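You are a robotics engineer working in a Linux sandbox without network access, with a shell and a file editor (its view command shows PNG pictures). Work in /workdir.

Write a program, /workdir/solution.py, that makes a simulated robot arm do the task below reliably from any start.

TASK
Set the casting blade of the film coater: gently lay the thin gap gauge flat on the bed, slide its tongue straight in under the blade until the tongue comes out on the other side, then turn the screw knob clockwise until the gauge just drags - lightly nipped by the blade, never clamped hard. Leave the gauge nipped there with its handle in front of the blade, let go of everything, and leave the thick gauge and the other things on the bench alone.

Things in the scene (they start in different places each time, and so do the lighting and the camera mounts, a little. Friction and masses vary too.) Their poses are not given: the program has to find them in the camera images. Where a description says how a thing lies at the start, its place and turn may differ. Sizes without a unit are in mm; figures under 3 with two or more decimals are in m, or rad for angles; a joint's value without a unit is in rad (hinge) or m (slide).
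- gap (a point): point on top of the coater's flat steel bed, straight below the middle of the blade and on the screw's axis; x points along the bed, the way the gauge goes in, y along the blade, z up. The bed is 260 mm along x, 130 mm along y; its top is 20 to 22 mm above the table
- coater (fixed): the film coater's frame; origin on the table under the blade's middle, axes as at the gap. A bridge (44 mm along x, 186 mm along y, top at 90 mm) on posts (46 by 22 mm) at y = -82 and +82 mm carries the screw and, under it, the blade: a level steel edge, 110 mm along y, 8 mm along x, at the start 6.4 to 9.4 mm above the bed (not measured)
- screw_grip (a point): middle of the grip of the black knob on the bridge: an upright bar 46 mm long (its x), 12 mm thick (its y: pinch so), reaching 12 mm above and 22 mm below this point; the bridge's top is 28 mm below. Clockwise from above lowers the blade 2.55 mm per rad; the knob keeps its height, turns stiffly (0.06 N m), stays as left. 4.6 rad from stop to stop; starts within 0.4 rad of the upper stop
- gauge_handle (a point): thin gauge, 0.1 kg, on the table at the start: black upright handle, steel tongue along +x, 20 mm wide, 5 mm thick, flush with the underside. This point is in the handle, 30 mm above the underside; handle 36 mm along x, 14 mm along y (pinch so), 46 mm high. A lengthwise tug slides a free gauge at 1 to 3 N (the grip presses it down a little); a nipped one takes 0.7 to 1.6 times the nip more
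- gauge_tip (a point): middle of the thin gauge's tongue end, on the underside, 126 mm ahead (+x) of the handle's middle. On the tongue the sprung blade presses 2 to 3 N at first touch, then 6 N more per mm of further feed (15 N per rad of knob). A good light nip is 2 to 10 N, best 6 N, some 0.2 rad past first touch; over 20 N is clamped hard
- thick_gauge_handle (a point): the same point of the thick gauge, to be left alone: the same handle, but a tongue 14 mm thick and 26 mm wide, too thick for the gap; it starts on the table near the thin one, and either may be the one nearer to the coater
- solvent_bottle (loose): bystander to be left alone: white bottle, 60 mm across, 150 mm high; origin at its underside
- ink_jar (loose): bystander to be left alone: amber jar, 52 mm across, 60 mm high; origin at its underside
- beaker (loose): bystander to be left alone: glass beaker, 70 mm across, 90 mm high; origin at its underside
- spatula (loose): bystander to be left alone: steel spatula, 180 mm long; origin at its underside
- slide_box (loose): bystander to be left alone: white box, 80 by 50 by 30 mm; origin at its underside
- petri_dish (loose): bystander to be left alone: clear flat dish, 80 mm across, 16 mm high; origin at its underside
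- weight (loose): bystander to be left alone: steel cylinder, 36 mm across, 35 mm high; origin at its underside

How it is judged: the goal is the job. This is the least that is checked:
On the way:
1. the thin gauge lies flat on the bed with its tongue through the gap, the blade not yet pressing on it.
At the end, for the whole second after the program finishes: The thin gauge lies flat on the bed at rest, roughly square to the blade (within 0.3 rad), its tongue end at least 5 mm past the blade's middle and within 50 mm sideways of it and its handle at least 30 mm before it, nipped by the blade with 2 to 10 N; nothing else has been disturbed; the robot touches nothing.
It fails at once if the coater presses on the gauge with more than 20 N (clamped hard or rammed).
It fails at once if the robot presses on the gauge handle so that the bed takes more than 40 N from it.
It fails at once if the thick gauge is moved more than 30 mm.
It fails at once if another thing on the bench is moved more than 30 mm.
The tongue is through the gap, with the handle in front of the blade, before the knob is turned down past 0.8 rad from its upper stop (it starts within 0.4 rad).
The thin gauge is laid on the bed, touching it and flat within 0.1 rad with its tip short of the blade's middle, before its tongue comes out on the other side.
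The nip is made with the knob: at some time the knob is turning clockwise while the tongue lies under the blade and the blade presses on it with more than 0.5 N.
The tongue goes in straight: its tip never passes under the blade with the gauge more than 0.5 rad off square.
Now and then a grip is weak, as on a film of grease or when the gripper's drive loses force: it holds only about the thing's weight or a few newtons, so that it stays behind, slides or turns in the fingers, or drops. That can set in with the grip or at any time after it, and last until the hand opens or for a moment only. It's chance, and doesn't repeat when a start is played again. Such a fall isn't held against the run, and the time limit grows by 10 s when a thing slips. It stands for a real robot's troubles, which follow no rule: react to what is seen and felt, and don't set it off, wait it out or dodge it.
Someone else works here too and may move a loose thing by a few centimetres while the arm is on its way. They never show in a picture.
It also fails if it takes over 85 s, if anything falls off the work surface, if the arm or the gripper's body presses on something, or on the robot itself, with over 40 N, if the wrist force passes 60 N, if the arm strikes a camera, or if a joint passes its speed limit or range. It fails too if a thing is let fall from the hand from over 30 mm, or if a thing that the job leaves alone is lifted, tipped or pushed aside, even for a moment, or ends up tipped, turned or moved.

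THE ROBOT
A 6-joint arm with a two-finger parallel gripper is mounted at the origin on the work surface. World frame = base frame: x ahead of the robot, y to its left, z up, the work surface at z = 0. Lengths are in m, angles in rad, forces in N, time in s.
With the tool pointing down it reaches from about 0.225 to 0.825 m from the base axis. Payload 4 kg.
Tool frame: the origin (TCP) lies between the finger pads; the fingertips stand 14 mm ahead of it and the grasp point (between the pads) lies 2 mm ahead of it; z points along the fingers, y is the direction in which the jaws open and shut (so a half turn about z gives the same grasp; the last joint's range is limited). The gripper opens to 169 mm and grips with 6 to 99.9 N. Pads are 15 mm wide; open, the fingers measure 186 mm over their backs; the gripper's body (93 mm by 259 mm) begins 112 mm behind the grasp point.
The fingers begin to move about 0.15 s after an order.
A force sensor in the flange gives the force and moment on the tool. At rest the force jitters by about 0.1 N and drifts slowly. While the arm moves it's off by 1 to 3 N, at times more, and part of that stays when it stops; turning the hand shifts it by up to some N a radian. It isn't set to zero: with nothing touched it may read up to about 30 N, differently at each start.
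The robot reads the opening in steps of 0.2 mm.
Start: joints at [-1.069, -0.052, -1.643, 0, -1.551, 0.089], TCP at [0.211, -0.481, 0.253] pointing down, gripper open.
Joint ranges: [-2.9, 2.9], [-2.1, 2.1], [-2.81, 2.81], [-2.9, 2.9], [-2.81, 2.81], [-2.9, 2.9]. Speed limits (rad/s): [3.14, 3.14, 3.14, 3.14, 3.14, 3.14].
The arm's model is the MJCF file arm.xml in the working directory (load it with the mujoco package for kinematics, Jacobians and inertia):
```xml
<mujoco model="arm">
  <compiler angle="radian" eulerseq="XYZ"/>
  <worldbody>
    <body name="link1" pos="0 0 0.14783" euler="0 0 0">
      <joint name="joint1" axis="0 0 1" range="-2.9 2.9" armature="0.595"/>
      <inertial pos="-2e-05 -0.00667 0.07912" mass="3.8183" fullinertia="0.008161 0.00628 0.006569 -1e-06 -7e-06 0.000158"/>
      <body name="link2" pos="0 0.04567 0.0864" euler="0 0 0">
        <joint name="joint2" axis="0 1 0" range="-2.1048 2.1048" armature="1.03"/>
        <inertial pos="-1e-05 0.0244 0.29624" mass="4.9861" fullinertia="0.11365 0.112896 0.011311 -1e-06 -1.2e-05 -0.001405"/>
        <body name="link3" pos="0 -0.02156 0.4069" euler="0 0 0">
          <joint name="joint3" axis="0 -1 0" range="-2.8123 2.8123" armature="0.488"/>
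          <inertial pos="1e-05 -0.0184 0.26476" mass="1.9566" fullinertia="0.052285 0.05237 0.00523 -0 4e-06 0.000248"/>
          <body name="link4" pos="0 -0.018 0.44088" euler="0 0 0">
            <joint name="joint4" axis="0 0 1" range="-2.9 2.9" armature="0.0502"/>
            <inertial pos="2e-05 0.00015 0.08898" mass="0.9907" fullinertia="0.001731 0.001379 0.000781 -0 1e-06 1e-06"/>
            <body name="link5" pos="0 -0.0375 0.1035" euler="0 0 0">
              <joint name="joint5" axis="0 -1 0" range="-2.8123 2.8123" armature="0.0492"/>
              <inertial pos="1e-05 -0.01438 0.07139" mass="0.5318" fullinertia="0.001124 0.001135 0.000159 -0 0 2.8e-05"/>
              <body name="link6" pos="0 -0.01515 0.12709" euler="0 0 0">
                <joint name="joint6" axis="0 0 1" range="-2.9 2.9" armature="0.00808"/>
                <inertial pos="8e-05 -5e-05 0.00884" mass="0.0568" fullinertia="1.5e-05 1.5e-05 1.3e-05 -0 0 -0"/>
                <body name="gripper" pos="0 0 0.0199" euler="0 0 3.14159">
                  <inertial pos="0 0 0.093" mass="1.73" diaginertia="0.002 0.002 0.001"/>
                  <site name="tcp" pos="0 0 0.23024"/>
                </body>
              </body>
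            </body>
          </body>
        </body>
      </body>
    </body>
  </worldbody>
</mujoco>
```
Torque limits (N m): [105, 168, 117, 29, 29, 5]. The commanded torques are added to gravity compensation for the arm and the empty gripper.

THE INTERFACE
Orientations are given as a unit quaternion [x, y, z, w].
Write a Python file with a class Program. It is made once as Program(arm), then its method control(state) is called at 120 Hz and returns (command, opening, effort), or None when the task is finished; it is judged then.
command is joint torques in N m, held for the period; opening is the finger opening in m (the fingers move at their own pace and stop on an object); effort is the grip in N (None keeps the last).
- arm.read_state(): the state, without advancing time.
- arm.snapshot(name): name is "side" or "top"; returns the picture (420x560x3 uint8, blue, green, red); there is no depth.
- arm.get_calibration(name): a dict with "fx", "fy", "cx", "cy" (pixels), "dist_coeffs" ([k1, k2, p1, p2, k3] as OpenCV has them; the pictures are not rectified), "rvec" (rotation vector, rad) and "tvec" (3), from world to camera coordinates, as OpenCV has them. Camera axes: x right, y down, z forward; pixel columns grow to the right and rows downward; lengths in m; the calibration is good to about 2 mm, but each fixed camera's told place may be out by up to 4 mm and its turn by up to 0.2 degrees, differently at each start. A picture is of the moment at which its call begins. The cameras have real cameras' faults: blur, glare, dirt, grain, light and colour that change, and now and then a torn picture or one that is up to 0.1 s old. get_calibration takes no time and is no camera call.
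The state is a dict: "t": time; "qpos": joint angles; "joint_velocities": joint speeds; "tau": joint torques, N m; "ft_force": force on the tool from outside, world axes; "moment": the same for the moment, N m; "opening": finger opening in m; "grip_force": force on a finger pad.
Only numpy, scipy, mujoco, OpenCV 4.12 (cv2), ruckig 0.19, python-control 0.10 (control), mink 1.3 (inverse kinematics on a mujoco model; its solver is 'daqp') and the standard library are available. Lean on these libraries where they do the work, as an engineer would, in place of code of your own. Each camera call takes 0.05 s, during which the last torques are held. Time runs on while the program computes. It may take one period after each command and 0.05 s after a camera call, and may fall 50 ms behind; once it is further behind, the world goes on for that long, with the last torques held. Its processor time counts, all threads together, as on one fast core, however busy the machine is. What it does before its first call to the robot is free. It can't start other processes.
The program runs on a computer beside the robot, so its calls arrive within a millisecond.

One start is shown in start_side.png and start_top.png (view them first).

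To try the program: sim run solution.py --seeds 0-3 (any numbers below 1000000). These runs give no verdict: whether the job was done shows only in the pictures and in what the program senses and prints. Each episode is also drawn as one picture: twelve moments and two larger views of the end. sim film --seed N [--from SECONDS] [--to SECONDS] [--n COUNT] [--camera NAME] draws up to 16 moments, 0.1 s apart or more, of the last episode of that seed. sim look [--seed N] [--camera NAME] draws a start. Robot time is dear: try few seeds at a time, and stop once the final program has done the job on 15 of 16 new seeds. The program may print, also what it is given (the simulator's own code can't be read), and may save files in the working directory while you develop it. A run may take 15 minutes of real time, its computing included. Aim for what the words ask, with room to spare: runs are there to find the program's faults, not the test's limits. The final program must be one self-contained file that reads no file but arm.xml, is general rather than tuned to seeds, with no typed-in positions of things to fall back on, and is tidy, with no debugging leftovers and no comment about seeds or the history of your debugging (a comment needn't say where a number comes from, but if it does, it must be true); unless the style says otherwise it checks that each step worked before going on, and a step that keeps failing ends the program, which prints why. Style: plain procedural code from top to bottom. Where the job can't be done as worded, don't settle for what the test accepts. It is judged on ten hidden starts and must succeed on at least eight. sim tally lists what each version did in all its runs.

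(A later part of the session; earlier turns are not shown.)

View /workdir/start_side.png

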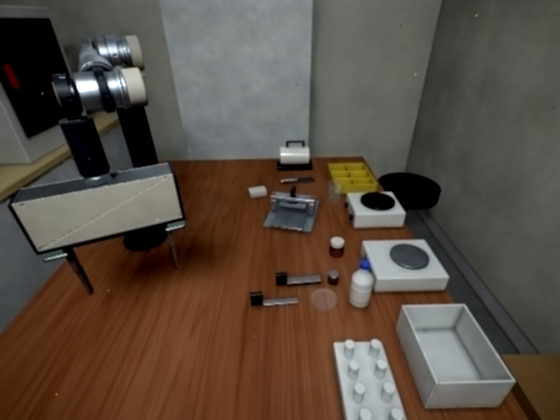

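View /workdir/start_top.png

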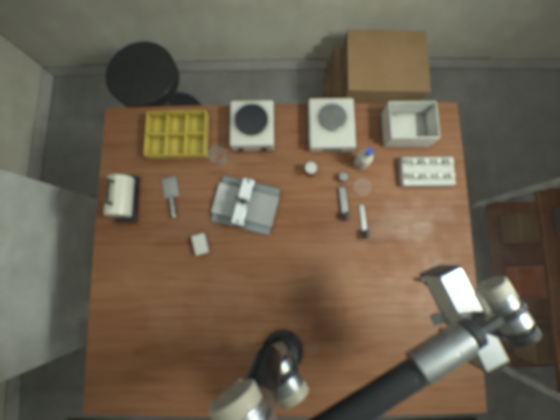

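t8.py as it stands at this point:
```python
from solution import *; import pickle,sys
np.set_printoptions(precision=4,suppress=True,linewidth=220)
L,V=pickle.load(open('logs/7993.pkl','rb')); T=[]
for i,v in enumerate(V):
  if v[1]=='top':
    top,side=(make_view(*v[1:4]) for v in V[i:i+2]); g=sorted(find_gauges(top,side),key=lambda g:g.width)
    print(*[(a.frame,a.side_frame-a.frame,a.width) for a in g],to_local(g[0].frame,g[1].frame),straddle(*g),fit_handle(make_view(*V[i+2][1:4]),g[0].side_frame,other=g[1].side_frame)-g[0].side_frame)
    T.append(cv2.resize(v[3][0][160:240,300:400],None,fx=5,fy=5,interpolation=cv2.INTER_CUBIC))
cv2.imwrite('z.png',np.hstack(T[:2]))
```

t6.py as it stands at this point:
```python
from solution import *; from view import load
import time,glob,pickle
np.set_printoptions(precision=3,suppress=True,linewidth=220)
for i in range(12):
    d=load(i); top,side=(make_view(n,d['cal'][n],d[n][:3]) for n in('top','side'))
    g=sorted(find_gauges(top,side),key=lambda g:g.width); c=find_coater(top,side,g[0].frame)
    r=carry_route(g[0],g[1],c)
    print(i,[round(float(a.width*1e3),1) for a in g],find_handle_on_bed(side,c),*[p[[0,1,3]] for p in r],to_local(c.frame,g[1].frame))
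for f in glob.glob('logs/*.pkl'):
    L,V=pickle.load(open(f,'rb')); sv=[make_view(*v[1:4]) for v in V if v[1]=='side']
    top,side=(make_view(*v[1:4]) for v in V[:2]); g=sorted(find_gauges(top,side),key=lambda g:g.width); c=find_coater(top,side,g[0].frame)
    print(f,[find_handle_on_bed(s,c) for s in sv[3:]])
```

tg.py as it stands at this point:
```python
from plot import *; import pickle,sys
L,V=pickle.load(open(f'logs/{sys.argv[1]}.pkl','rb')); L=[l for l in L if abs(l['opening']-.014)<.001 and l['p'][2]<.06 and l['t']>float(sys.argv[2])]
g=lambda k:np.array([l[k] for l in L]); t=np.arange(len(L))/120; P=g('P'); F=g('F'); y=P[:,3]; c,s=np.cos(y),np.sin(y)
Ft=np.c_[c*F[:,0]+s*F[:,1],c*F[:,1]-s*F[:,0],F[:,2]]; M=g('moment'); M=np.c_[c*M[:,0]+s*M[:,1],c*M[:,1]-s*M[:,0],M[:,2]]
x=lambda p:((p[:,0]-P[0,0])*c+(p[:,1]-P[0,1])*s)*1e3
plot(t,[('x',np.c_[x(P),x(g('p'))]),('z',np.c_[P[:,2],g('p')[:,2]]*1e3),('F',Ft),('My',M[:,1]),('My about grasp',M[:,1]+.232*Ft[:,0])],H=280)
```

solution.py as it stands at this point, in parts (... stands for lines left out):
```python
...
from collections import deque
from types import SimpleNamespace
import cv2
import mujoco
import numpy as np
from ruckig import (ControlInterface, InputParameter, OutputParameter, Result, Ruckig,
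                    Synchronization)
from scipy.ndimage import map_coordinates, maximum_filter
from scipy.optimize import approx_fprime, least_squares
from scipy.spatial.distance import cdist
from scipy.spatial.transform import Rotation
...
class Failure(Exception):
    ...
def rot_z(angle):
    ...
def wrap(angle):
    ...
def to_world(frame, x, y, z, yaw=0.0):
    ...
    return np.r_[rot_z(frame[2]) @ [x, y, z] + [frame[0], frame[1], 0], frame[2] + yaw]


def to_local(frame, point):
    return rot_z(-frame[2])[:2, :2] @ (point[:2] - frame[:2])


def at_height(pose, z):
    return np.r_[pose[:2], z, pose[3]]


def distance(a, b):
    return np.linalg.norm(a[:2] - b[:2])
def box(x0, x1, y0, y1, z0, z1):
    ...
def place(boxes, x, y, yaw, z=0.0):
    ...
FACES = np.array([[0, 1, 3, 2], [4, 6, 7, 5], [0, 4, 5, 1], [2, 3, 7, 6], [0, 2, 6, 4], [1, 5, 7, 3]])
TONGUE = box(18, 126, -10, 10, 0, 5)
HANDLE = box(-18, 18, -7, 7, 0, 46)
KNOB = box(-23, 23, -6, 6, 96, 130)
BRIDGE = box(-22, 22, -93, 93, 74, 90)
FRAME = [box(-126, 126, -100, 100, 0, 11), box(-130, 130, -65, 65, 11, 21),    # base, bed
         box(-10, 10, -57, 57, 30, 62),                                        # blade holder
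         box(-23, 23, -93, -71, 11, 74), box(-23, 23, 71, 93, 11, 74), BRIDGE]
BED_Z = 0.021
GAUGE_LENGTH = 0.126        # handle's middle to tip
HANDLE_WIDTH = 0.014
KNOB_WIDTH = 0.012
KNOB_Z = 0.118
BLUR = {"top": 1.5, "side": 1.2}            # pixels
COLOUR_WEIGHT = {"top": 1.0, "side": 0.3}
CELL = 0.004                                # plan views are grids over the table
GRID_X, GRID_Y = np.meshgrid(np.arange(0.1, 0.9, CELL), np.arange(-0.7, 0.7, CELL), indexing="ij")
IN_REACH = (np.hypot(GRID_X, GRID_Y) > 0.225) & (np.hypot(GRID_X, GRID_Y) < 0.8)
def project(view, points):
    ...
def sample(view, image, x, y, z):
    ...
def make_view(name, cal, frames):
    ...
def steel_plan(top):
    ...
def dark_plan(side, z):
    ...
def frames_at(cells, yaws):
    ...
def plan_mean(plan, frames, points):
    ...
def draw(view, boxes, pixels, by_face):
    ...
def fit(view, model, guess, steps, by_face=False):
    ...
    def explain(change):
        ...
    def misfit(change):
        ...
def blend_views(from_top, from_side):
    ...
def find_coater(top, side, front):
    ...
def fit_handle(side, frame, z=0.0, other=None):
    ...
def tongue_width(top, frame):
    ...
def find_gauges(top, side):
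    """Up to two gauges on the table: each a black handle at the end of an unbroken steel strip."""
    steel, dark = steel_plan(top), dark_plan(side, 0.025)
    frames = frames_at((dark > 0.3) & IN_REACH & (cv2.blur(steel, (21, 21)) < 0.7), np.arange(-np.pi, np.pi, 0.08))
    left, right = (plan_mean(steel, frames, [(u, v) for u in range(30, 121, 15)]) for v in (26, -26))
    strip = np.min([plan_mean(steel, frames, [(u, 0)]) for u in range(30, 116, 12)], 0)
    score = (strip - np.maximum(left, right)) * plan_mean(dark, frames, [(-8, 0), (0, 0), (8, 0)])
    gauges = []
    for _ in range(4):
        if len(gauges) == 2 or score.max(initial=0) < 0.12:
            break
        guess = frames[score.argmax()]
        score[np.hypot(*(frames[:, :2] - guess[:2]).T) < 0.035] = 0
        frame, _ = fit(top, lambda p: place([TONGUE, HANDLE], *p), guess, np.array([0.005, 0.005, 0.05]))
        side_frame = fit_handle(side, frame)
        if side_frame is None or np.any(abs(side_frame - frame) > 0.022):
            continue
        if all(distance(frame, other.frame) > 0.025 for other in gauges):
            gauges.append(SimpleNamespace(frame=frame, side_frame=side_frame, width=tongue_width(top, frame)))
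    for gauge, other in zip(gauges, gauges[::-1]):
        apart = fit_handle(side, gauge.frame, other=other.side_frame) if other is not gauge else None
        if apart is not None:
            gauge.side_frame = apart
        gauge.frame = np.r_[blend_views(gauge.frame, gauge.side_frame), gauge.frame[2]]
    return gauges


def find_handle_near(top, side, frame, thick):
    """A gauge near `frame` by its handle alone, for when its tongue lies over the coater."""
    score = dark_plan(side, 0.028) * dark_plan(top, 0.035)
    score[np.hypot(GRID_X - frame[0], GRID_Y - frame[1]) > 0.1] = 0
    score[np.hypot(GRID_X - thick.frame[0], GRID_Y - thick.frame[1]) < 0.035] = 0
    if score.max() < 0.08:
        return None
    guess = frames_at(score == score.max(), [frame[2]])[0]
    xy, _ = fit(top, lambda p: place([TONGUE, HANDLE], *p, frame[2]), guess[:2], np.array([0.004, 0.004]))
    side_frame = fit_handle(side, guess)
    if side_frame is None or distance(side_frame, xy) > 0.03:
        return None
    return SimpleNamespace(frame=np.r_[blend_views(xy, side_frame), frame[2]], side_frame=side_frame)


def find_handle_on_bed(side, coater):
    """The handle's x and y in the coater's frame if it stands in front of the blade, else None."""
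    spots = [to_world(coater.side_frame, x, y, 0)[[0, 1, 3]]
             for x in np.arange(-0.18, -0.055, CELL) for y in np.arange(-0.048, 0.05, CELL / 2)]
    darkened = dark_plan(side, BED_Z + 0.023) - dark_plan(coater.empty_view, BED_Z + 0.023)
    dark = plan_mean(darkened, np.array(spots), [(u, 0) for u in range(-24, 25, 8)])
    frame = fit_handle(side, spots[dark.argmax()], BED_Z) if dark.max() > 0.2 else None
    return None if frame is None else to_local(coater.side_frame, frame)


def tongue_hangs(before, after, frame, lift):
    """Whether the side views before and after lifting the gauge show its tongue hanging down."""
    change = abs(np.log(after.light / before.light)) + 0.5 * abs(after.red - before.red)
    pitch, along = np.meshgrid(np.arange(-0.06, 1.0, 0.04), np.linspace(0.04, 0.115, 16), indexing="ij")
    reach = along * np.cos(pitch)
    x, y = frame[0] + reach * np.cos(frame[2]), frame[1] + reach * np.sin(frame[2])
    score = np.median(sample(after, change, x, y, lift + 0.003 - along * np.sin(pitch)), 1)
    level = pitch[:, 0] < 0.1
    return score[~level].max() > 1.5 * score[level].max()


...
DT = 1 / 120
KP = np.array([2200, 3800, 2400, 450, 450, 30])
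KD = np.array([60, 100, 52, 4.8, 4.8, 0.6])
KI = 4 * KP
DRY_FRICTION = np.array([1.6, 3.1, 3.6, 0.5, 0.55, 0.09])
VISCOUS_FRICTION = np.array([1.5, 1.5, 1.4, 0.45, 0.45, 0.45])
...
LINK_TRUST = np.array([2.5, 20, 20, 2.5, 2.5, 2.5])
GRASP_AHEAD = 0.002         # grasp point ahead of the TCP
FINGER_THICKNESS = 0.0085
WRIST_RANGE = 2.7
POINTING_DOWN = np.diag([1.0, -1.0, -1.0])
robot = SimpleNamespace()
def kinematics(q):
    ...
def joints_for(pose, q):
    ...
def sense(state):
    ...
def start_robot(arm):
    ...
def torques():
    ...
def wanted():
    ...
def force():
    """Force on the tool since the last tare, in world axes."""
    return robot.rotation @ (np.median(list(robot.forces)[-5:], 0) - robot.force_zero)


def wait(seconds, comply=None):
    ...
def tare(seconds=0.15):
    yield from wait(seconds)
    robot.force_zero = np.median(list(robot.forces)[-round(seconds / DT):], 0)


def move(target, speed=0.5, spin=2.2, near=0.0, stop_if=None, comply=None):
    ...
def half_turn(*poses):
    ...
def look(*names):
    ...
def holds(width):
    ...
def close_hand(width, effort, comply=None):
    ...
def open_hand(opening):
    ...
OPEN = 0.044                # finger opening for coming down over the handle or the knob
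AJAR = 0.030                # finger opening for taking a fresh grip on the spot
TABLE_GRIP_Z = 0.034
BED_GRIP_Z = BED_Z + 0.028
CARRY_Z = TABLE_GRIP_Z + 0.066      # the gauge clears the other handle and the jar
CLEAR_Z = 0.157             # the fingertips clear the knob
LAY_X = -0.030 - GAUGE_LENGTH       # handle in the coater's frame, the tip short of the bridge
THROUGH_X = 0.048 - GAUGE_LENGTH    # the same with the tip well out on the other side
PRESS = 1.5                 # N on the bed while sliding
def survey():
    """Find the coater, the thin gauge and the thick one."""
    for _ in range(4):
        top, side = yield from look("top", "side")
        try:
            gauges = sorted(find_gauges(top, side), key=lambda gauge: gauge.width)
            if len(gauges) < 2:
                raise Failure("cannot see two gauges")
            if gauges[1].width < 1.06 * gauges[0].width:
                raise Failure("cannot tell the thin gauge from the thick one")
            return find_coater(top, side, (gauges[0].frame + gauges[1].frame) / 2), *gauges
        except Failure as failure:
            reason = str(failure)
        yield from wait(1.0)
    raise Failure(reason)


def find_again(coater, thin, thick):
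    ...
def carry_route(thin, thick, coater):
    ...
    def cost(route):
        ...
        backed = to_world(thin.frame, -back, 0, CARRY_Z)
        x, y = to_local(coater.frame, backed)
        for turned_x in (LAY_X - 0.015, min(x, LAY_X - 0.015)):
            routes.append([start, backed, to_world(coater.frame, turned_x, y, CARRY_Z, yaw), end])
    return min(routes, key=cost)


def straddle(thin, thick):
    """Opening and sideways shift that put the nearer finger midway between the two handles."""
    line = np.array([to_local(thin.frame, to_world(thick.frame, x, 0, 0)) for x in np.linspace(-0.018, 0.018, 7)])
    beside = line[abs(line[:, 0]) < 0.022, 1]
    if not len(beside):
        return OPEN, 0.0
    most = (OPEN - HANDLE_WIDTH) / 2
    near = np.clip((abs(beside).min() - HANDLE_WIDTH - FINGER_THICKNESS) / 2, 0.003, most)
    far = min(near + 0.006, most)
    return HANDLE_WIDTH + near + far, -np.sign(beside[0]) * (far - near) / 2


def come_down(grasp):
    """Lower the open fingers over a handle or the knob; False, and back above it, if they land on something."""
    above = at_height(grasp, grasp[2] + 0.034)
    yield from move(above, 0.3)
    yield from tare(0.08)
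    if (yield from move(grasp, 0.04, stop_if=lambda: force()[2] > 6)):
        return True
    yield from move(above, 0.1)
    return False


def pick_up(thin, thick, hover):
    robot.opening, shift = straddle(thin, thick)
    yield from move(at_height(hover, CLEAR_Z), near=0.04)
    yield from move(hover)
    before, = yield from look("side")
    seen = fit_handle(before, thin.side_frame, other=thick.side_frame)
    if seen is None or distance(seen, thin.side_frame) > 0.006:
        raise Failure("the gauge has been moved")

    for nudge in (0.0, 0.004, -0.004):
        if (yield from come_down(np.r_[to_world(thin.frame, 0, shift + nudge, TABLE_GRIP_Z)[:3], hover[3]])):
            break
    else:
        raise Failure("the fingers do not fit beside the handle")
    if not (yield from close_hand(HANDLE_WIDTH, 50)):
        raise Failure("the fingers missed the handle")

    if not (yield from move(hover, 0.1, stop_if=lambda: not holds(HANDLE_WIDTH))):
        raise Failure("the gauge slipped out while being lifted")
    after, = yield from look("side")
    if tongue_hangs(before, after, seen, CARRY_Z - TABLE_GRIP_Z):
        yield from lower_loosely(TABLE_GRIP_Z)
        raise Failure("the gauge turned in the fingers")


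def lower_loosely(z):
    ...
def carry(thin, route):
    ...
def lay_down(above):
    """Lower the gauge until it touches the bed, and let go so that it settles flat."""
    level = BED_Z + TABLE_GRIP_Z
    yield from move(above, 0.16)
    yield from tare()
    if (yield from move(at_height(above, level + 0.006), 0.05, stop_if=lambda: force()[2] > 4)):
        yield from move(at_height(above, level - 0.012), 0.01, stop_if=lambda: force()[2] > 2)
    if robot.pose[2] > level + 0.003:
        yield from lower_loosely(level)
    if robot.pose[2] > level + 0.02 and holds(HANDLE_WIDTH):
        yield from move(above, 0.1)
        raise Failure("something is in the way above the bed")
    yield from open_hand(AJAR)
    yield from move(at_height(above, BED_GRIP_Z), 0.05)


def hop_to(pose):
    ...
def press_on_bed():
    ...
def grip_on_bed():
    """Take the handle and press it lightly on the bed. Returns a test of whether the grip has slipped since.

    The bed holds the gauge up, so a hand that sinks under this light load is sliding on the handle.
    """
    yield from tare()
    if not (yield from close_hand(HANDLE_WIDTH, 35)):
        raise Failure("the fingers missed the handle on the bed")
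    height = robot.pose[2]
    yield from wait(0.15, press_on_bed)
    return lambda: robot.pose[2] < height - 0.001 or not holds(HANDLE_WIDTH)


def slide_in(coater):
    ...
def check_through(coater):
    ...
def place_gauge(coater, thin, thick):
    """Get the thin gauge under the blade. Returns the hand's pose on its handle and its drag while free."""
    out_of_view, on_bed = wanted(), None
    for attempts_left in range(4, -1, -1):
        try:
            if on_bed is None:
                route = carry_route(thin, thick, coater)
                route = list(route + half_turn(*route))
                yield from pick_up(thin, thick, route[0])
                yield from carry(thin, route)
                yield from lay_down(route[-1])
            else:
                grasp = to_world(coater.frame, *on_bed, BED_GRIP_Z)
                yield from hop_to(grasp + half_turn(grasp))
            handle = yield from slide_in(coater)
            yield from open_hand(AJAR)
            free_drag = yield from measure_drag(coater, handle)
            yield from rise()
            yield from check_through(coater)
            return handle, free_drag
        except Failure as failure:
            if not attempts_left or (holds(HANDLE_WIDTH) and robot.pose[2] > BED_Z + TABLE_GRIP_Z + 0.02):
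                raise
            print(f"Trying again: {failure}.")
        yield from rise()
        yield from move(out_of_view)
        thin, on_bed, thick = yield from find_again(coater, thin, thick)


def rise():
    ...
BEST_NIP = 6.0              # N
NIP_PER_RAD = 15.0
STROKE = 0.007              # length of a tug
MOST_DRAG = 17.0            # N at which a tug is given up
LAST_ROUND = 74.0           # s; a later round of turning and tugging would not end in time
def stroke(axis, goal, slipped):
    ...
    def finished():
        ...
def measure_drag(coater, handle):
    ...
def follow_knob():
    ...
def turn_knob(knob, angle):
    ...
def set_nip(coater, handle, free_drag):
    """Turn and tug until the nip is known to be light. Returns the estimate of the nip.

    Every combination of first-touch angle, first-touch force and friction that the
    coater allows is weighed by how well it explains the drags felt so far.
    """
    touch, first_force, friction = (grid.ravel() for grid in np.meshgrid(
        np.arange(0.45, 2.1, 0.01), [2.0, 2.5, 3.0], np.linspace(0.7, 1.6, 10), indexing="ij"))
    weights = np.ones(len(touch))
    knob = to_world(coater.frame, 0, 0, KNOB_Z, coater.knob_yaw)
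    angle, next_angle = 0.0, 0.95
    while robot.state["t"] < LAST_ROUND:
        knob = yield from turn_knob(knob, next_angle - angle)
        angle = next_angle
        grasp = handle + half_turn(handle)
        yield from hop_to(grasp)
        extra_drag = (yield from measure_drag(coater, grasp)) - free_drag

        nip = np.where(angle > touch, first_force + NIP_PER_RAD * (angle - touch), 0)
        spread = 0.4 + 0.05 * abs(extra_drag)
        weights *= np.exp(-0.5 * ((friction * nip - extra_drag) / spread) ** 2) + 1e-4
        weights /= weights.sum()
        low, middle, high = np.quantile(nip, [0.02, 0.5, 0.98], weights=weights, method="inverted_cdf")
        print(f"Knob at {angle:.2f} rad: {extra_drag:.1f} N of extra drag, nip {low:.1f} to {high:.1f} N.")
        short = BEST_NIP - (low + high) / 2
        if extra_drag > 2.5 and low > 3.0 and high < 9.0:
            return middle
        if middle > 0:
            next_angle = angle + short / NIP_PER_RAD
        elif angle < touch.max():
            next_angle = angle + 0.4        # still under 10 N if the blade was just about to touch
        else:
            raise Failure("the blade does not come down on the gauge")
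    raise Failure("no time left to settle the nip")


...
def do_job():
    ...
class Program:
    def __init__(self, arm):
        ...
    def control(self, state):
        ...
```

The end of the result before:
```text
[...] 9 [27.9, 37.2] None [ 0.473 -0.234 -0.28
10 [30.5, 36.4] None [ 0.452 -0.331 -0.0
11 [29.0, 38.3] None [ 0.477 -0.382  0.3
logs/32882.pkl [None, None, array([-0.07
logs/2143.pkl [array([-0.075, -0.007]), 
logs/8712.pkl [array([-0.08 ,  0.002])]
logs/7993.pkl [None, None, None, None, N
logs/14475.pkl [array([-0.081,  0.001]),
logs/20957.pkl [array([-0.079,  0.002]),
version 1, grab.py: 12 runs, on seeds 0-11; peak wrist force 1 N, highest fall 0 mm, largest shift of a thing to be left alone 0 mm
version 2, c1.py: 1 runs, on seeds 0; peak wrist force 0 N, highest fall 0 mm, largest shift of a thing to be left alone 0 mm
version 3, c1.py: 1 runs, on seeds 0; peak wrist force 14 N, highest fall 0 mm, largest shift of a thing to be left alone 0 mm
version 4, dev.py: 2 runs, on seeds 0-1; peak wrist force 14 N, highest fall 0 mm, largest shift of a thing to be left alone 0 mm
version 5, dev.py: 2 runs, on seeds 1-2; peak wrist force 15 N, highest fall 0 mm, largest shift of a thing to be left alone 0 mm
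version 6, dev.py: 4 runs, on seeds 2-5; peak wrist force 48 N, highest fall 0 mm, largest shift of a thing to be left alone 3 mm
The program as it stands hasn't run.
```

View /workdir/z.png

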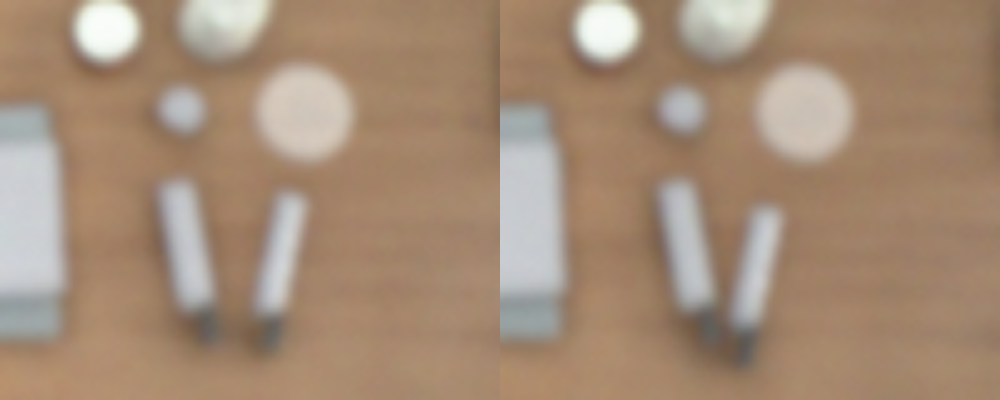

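```bash
cd /workdir; python - <<'E'
s=open('solution.py').read()
def rep(a,b):
    global s
    assert s.count(a)>=1,a
    s=s.replace(a,b)
a=s.index("def straddle"); b=s.index("def come_down")
s=s[:a]+'''def choose_grip(thin, thick):
    """Where along and beside the handle's middle to grip, and how far to open, to keep off the thick gauge."""
    most = (OPEN - HANDLE_WIDTH) / 2
    other = np.array([to_local(thin.top_frame, to_world(thick.top_frame, x, 0, 0))
                      for x in np.linspace(-0.018, 0.018, 19)])
    grips = []
    for along in (0.0, 0.008, -0.008):
        beside = abs(other[abs(other[:, 0] - along) < 0.014, 1]).min(initial=1.0)
        near = np.clip((beside - HANDLE_WIDTH - FINGER_THICKNESS) / 2, 0.004, most)
        far = min(near + 0.006, most)
        grips.append(SimpleNamespace(along=along, aside=-np.sign(other[:, 1].mean()) * (far - near) / 2,
                                     opening=HANDLE_WIDTH + near + far, room=min(near, 0.01) - 0.1 * abs(along)))
    return max(grips, key=lambda grip: grip.room)


'''+s[b:]
rep('''def pick_up(thin, thick, hover):
    robot.opening, shift = straddle(thin, thick)
''','''def pick_up(thin, thick, grip, hover):
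    robot.opening = grip.opening
''')
rep('''        if (yield from come_down(np.r_[to_world(thin.frame, 0, shift + nudge, TABLE_GRIP_Z)[:3], hover[3]])):
''','''        grasp = to_world(thin.frame, grip.along, grip.aside + nudge, TABLE_GRIP_Z)
        if (yield from come_down(np.r_[grasp[:3], hover[3]])):
''')
rep('''                route = carry_route(thin, thick, coater)
                route = list(route + half_turn(*route))
                yield from pick_up(thin, thick, route[0])
                yield from carry(thin, route)
                yield from lay_down(route[-1])
''','''                grip, route = choose_grip(thin, thick), carry_route(thin, thick, coater)
                flip = half_turn(*route)
                hand_route = [to_world(frame_of(pose), grip.along, 0, CARRY_Z) + flip for pose in route]
                yield from pick_up(thin, thick, grip, hand_route[0])
                yield from carry(thin, hand_route)
                yield from lay_down(hand_route[-1])
                yield from move(at_height(route[-1] + flip, BED_GRIP_Z), 0.05)
''')
rep('''    yield from open_hand(AJAR)
    yield from move(at_height(above, BED_GRIP_Z), 0.05)
''','''    yield from open_hand(AJAR)
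''')
rep('''def at_height(pose, z):''','''def frame_of(pose):
    return pose[[0, 1, 3]]


def at_height(pose, z):''')
rep("to_world(coater.side_frame, x, y, 0)[[0, 1, 3]]","frame_of(to_world(coater.side_frame, x, y, 0))")
rep('''            gauges.append(SimpleNamespace(frame=frame, side''','''            gauges.append(SimpleNamespace(top_frame=frame, side''')
rep("distance(frame, other.frame) > 0.025","distance(frame, other.top_frame) > 0.02")
rep("guess[:2]).T) < 0.035] = 0","guess[:2]).T) < 0.025] = 0")
rep("for _ in range(4):\n        if len(gauges) == 2","for _ in range(6):\n        if len(gauges) == 2")
rep("fit_handle(side, gauge.frame, other","fit_handle(side, gauge.top_frame, other")
rep("np.r_[blend_views(gauge.frame, gauge.side_frame), gauge.frame[2]]","np.r_[blend_views(gauge.top_frame, gauge.side_frame), gauge.top_frame[2]]")
rep("frame[2]], side_frame=side_frame)","frame[2]],\n                           top_frame=np.r_[xy, frame[2]], side_frame=side_frame)")
open('solution.py','w').write(s)
E
sed -i 's/straddle/choose_grip/' t8.py; python t8.py | sed 's/array//g;s/np.float..//g'|cut -c150-; python t6.py | cut -c1-40|head -12; cat solution.py devtail.py > dev.py; sim run dev.py --seeds 3,6,7,8 2>&1 | cut -c1-260
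```

```text
2)) [-0.0068  0.0552] namespace(along=0.0, aside=(-0.0007734770742927593), opening=(0.04245304585141448), room=0.01) [-0.0109  0.021   0.    ]
8)) [0.0088 0.035 ] namespace(along=0.0, aside=(-0.003), opening=(0.028000000000000004), room=(0.004)) [-0.0001  0.0003  0.    ]
2)) [0.0081 0.0358] namespace(along=0.0, aside=(-0.003), opening=(0.028000000000000004), room=(0.004)) [-0.      0.0004  0.    ]
4)) [0.0081 0.0364] namespace(along=0.0, aside=(-0.003), opening=(0.028000000000000004), room=(0.004)) [0.     0.0003 0.    ]
6)) [0.0078 0.037 ] namespace(along=0.0, aside=(-0.003), opening=(0.028000000000000004), room=(0.004)) [0.     0.0003 0.    ]
0 [27.5, 36.7] None [ 0.424 -0.269  0.54
1 [26.1, 32.4] None [ 0.394 -0.296 -0.19
2 [29.5, 36.0] None [ 0.487 -0.264 -0.01
3 [30.0, 36.4] None [ 0.489 -0.293 -0.20
4 [25.1, 31.7] None [ 0.364 -0.291  0.02
5 [28.9, 36.6] None [ 0.415 -0.346 -0.33
6 [26.8, 36.0] None [ 0.389 -0.326 -0.42
7 [30.9, 36.1] None [ 0.45  -0.335 -0.45
8 [29.6, 36.6] None [ 0.387 -0.204 -0.11
9 [27.9, 37.2] None [ 0.473 -0.234 -0.28
10 [30.5, 36.4] None [ 0.452 -0.331 -0.0
11 [29.0, 38.3] None [ 0.477 -0.382  0.3
seed 3: ran (37.31 s, 1.25 s of it while the program computed)
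  peaks (forces smoothed over 0.04 s; joint_speed as a share of its limit): {'wrist_N': 5.6, 'joint_speed': 0.41}; upsets: ['gauge was moved 25 mm at 1.1 s']
  printed:
    Trying again: the gauge has been moved.
    Trying again: the gauge turned in the fingers.
    Trying again: the gauge turned in the fingers.
    Trying again: the gauge turned in the fingers.
    Stopped: the gauge turned in the fingers.
    log 7993
seed 6: ran (47.65 s, 1.29 s of it while the program computed)
  peaks (forces smoothed over 0.04 s; joint_speed as a share of its limit): {'wrist_N': 13.89, 'joint_speed': 0.8}
  printed:
    Trying again: the gauge turned in the fingers.
      drag 1.77 t 25.3
      on bed [-68.   2.] t 26.1
      drag 1.46 t 35.2
    Knob at 0.95 rad: -0.3 N of extra drag, nip 0.0 to 0.0 N.
      drag 10.48 t 45.2
    Knob at 1.35 rad: 8.7 N of extra drag, nip 4.8 to 8.8 N.
      on bed [-71.   2.] t 46.1
    Done: the gauge is nipped with about 6.7 N.
    log 29391
seed 7: ran (48.05 s, 0.47 s of it while the program computed)
  peaks (forces smoothed over 0.04 s; joint_speed as a share of its limit): {'wrist_N': 10.35, 'joint_speed': 0.8}
  printed:
      drag 2.97 t 15.9
      on bed [-80.   0.] t 16.8
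      drag 2.02 t 26.0
    Knob at 0.95 rad: -0.9 N of extra drag, nip 0.0 to 0.0 N.
      drag 2.56 t 35.5
    Knob at 1.35 rad: -0.4 N of extra drag, nip 0.0 to 0.0 N.
      drag 9.68 t 45.5
    Knob at 1.75 rad: 6.7 N of extra drag, nip 3.7 to 8.7 N.
      on bed [-84.   0.] t 46.4
    Done: the gauge is nipped with about 5.8 N.
    log 12928
seed 8: ran (51.68 s, 0.65 s of it while the program computed)
  peaks (forces smoothed over 0.04 s; joint_speed as a share of its limit): {'wrist_N': 9.11, 'joint_speed': 0.82}; upsets: ['gauge was moved 16 mm at 1.4 s']
  printed:
    Trying again: the gauge has been moved.
      drag 1.93 t 19.8
      on bed [-87.   3.] t 20.6
      drag 2.03 t 29.8
    Knob at 0.95 rad: 0.1 N of extra drag, nip 0.0 to 0.0 N.
      drag 6.71 t 39.6
    Knob at 1.35 rad: 4.8 N of extra drag, nip 2.7 to 7.7 N.
      drag 7.86 t 49.2
    Knob at 1.40 rad: 5.9 N of extra drag, nip 3.5 to 8.6 N.
      on bed [-90.   3.] t 50.1
    Done: the gauge is nipped with about 5.4 N.
    log 47026
seed 3 drawn, picture: /workdir/pics/film_26_3.png
seed 6 drawn, picture: /workdir/pics/film_26_6.png
seed 7 drawn, picture: /workdir/pics/film_26_7.png
seed 8 drawn, picture: /workdir/pics/film_26_8.png
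4 run
```

```bash
cd /workdir; cat > t9.py <<'E'
from solution import *; import pickle,sys,glob
np.set_printoptions(precision=2,suppress=True,linewidth=220)
T=[]
for f in sorted(glob.glob('logs/*.pkl')):
  L,V=pickle.load(open(f,'rb'))
  for i in range(len(V)-3):
    if V[i][1]=='top' and V[i+2][1]==V[i+3][1]=='side' and abs(V[i+2][4][2]-V[i+3][4][2])<.002:
        top,side,before,after=(make_view(*v[1:4]) for v in V[i:i+4]); g=sorted(find_gauges(top,side),key=lambda g:g.width)
        fr=fit_handle(before,g[0].side_frame,other=g[1].side_frame)
        print(f,tongue_hangs(before,after,fr,.066))
        u,v=project(after,np.r_[fr[:2],.03]).astype(int); c=lambda im:cv2.resize(im[v-35:v+20,u-15:u+50],None,fx=5,fy=5,interpolation=cv2.INTER_CUBIC)
        ch=abs(np.log(after.light/before.light))+.5*abs(after.red-before.red)
        T.append(np.hstack([c(V[i+3][3][1]),cv2.cvtColor(c((ch*300).clip(0,255).astype(np.uint8)),8),cv2.cvtColor(c(((before.red-after.red)*200+60).clip(0,255).astype(np.uint8)),8)]))
T=T[:12];T+=[T[0]*0]*(len(T)%2); cv2.imwrite('z.png',np.vstack([np.hstack(T[i:i+2]) for i in range(0,len(T),2)]))
E
python t9.py; python tg.py 12928 10
```

View /workdir/z.png

View /workdir/p.png

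```text
logs/12928.pkl False
logs/14475.pkl False
logs/29391.pkl True
logs/29391.pkl False
logs/32882.pkl False
logs/47026.pkl False
logs/7993.pkl True
logs/7993.pkl True
logs/7993.pkl True
logs/7993.pkl True
logs/8712.pkl False
```

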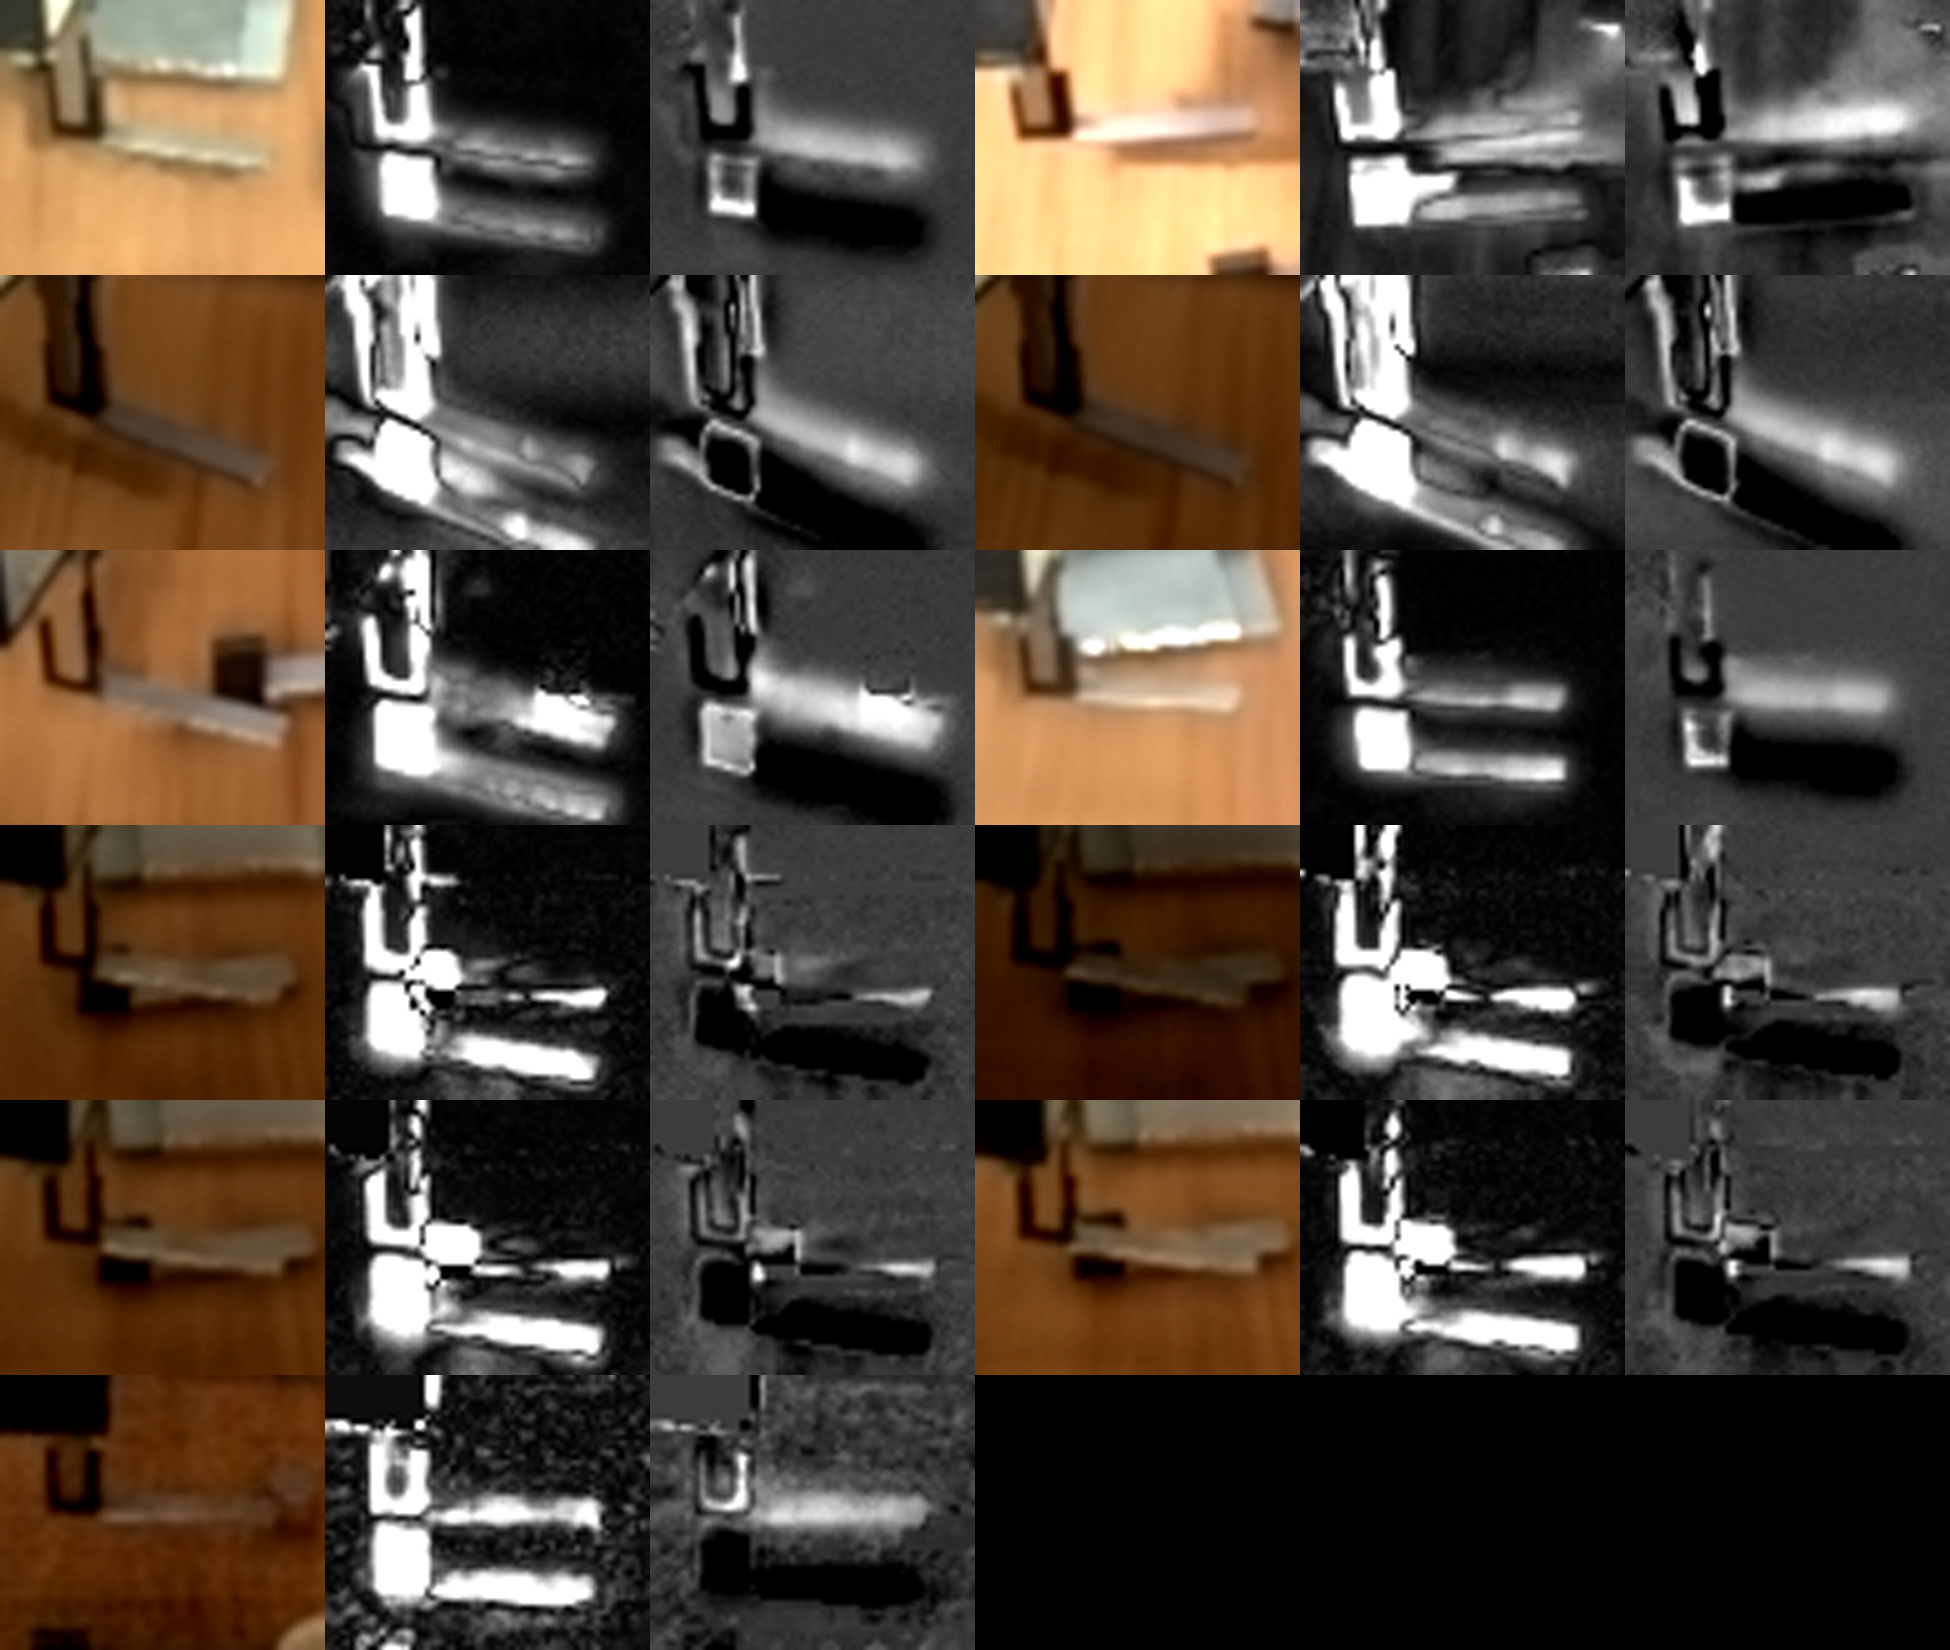

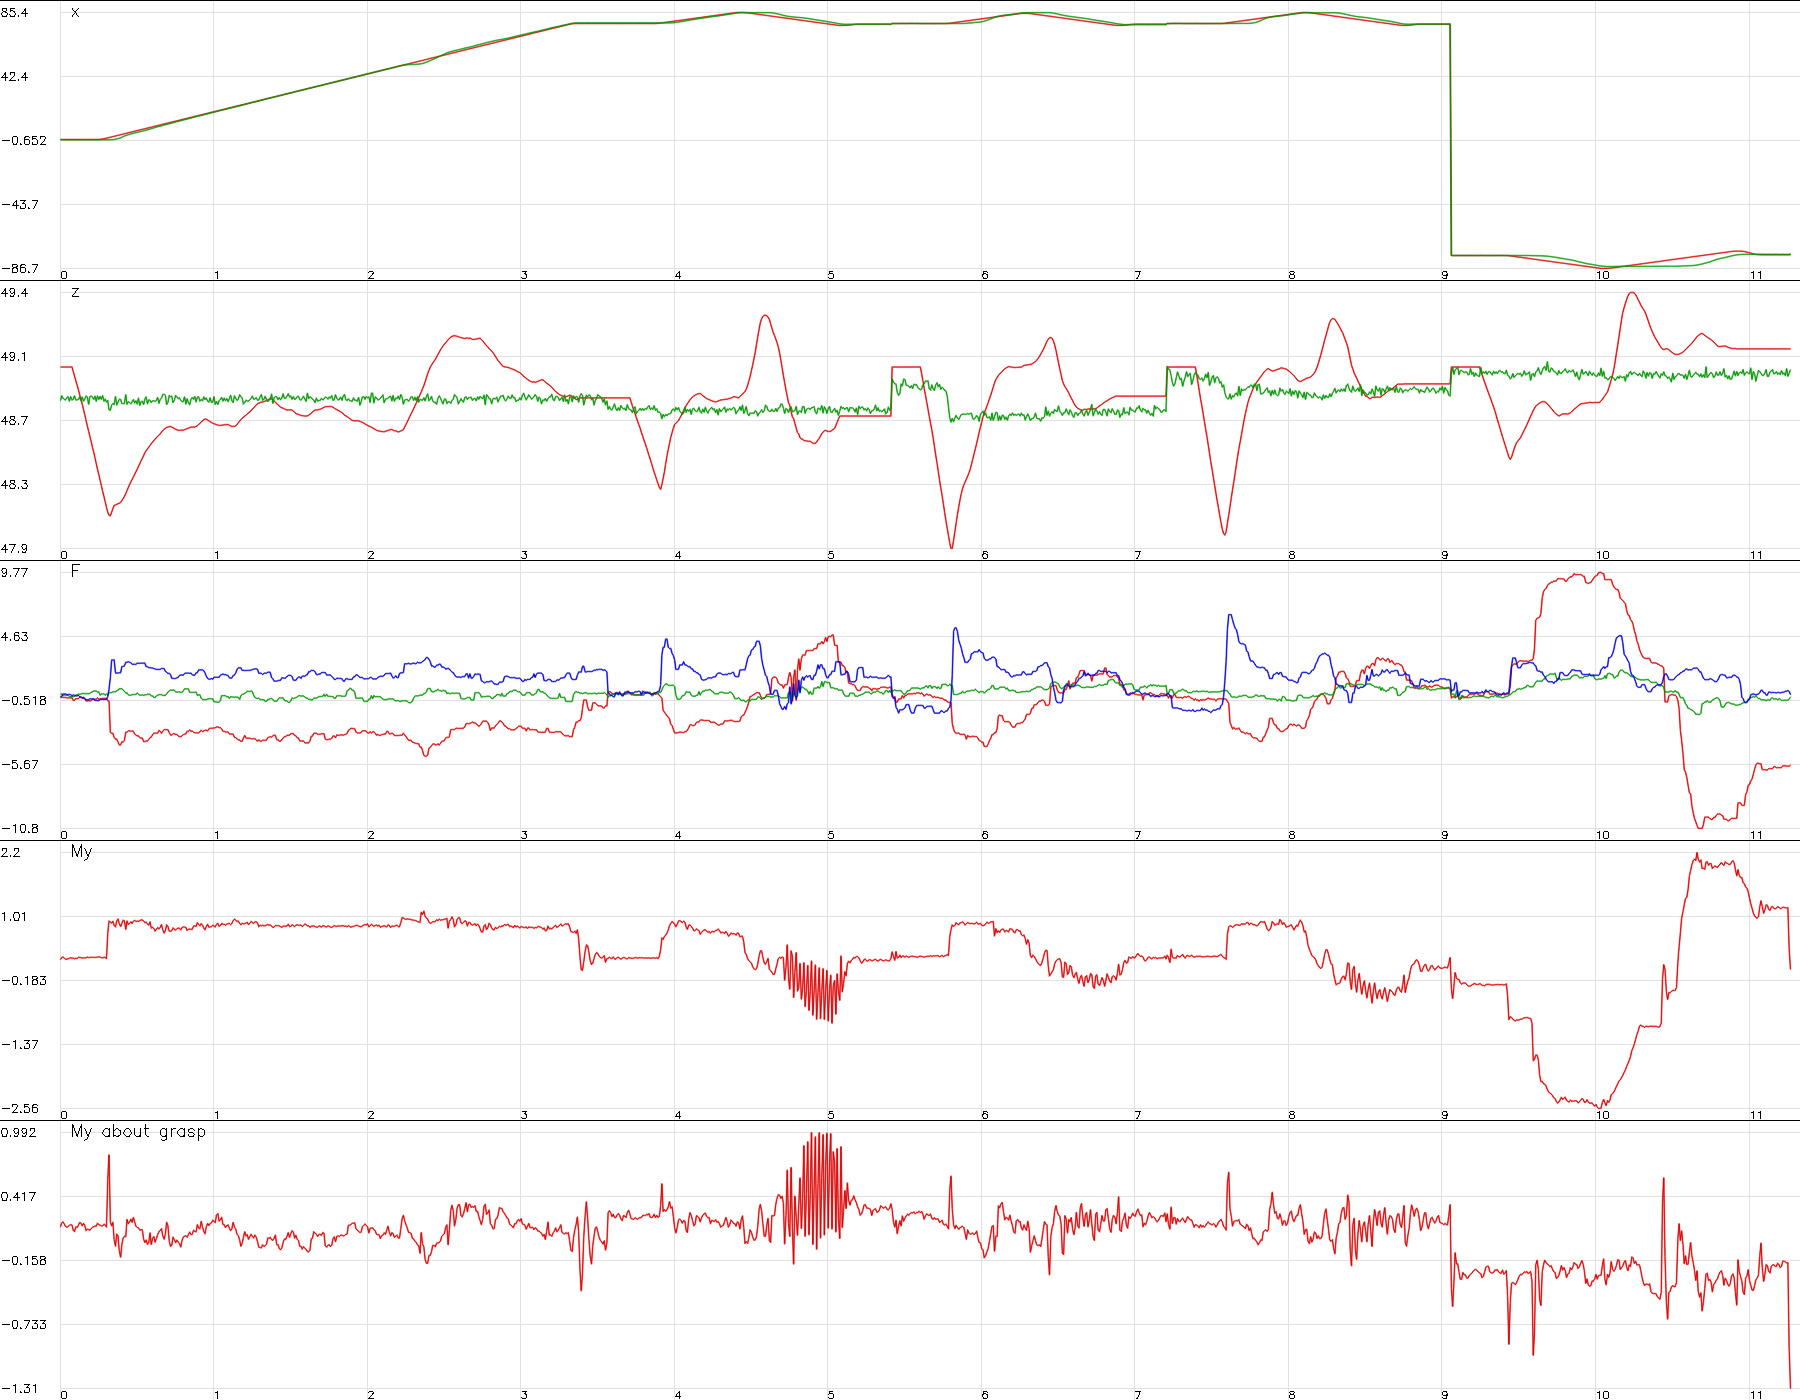

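```bash
cd /workdir; python - <<'E'
s=open('solution.py').read()
def rep(a,b):
    global s
    assert s.count(a)>=1,a
    s=s.replace(a,b)
rep("    change = abs(np.log(after.light / before.light)) + 0.5 * abs(after.red - before.red)\n","    greyer = before.red - after.red\n")
rep("sample(after, change,","sample(after, greyer,")
rep("    return score[~level].max() > 1.5 * score[level].max()","    return score[~level].max() > max(0.2, 1.5 * score[level].max())")
rep("np.median(list(robot.forces)[-5:], 0)","np.mean(list(robot.forces)[-4:], 0)")
rep("robot.force_zero = np.median(","robot.force_zero = np.mean(")
rep("    yield from wait(0.15, press_on_bed)\n","")
rep('''        extra_drag = (yield from measure_drag(coater, grasp)) - free_drag
''','''        drag = yield from measure_drag(coater, grasp)
        extra_drag = drag - free_drag
''')
rep('''            next_angle = angle + 0.4 ''','''            free_drag = min(free_drag, (free_drag + drag) / 2)
            next_angle = angle + 0.4 ''')
rep('"""Take the handle and press it lightly on the bed. Returns a test of whether the grip has slipped since.\n\n    The bed holds the gauge up, so a hand that sinks under this light load is sliding on the handle.','"""Take the handle of the gauge on the bed. Returns a test of whether the grip has slipped since.\n\n    The bed holds the gauge up, so a hand that sinks while pressing on it is sliding on the handle.')
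open('solution.py','w').write(s)
E
sed -i 's/print(f,tongue_hangs(before,after,fr,.066))/print(f,[tongue_hangs(before,after,fr,h) for h in (.066,.085,.1)])/' t9.py; python t9.py
cat > inject.py <<'E'
# development only: open the fingers for a moment at a chosen point, and end once the gauge is placed
PLAN={20957:('carry',0.9,30),2143:('carry',2.2,30),32882:('lay',0.5,30),14475:('lift',0.35,5),8712:('slide',1.8,200),29391:('carry',1.5,4)}
TRIG={}
def _hook(name,key,delay=0):
    f=globals()[name]
    def g(*a,**k):
        TRIG.setdefault(key,robot.state['t']); return (yield from f(*a,**k))
    globals()[name]=g
_hook('carry','carry'); _hook('lay_down','lay'); _hook('slide_in','slide')
def set_nip(*a):
    yield; raise Failure('placed (test ends here)')
_c2=Program.control; CNT=[0]
def _control2(s,state):
    out=_c2(s,state)
    if out is None or not VIEWS: return out
    if holds(HANDLE_WIDTH) and robot.pose[2]>0.036: TRIG.setdefault('lift',state['t'])
    k,d,n=PLAN[int(abs(VIEWS[0][2]['tvec'][0])*1e6)]
    if k in TRIG and state['t']>TRIG[k]+d and CNT[0]<n:
        if not CNT[0]: print('  inject',k,state['t'],robot.pose.round(3))
        CNT[0]+=1; return out[0],max(out[1],0.0155),out[2]
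    return out
Program.control=_control2
E
cat solution.py devtail.py inject.py > dev.py; sim run dev.py --seeds 0,1,2,4,5,6 2>&1 | cut -c1-260
```

```text
logs/12928.pkl [np.False_, np.False_, np.True_]
logs/14475.pkl [np.False_, np.False_, np.True_]
logs/29391.pkl [np.False_, np.False_, np.True_]
logs/29391.pkl [np.False_, np.False_, np.True_]
logs/32882.pkl [np.False_, np.False_, np.True_]
logs/47026.pkl [np.False_, np.True_, np.True_]
logs/7993.pkl [np.False_, np.False_, np.False_]
logs/7993.pkl [np.True_, np.False_, np.False_]
logs/7993.pkl [np.False_, np.False_, np.False_]
logs/7993.pkl [np.False_, np.False_, np.False_]
logs/8712.pkl [np.False_, np.True_, np.True_]
seed 0: ran (26.06 s, 0.62 s of it while the program computed)
  peaks (forces smoothed over 0.04 s; joint_speed as a share of its limit): {'wrist_N': 6.85, 'joint_speed': 1.04}
  printed:
      inject carry 6.1 [ 0.422 -0.251  0.1   -2.213]
    Trying again: the gauge slipped out on the way.
      drag 1.63 t 23.2
      on bed [-77.  -1.] t 24.1
    Stopped: placed (test ends here).
    log 20957
seed 1: ran (27.6 s, 0.65 s of it while the program computed)
  peaks (forces smoothed over 0.04 s; joint_speed as a share of its limit): {'wrist_N': 6.86, 'joint_speed': 0.59}
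  printed:
      inject carry 7.15 [ 0.412 -0.227  0.1    1.595]
    Trying again: the gauge slipped out on the way.
      drag 1.91 t 24.8
      on bed [-78.  -3.] t 25.7
    Stopped: placed (test ends here).
    log 2143
seed 2: ran (36.68 s, 1.27 s of it while the program computed)
  peaks (forces smoothed over 0.04 s; joint_speed as a share of its limit): {'wrist_N': 40.59, 'joint_speed': 0.77}; upsets: ['gauge was moved 19 mm at 1.1 s']
  printed:
    Trying again: the gauge has been moved.
      inject lay 12.3 [ 0.451 -0.035  0.089  1.304]
    Trying again: the fingers missed the handle on the bed.
      on bed [-206.  -30.] t 17.0
    Trying again: the fingers missed the handle on the bed.
      on bed [-207.  -30.] t 23.6
    Trying again: the fingers missed the handle on the bed.
      on bed [-206.  -30.] t 30.1
    Stopped: the fingers missed the handle on the bed.
    log 32882
seed 4: ran (32.61 s, 0.82 s of it while the program computed)
  peaks (forces smoothed over 0.04 s; joint_speed as a share of its limit): {'wrist_N': 4.82, 'joint_speed': 0.7}
  printed:
      inject slide 11.8 [ 0.567 -0.009  0.049  1.295]
    Trying again: the grip slipped while sliding the gauge in.
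      on bed [-121.    3.] t 15.0
    Trying again: the grip slipped while sliding the gauge in.
      on bed [-83.   6.] t 23.2
      drag 1.78 t 29.8
      on bed [-80.  10.] t 30.6
    Stopped: placed (test ends here).
    log 8712
seed 5: ran (18.22 s, 0.36 s of it while the program computed)
  peaks (forces smoothed over 0.04 s; joint_speed as a share of its limit): {'wrist_N': 5.32, 'joint_speed': 0.45}
  printed:
      inject lift 4.525 [ 0.364 -0.291  0.072  0.02 ]
      drag 1.31 t 15.5
      on bed [-81.   1.] t 16.4
    Stopped: placed (test ends here).
    log 14475
seed 6: ran (18.54 s, 0.55 s of it while the program computed)
  peaks (forces smoothed over 0.04 s; joint_speed as a share of its limit): {'wrist_N': 4.86, 'joint_speed': 0.43}
  printed:
      inject carry 6.55 [ 0.353 -0.311  0.1    0.889]
      drag 1.93 t 15.7
      on bed [-68.   2.] t 16.5
    Stopped: placed (test ends here).
    log 29391
seed 0 drawn, picture: /workdir/pics/film_32_0.png
seed 1 drawn, picture: /workdir/pics/film_32_1.png
seed 2 drawn, picture: /workdir/pics/film_32_2.png
seed 4 drawn, picture: /workdir/pics/film_32_4.png
seed 5 drawn, picture: /workdir/pics/film_32_5.png
seed 6 drawn, picture: /workdir/pics/film_32_6.png
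6 run
```

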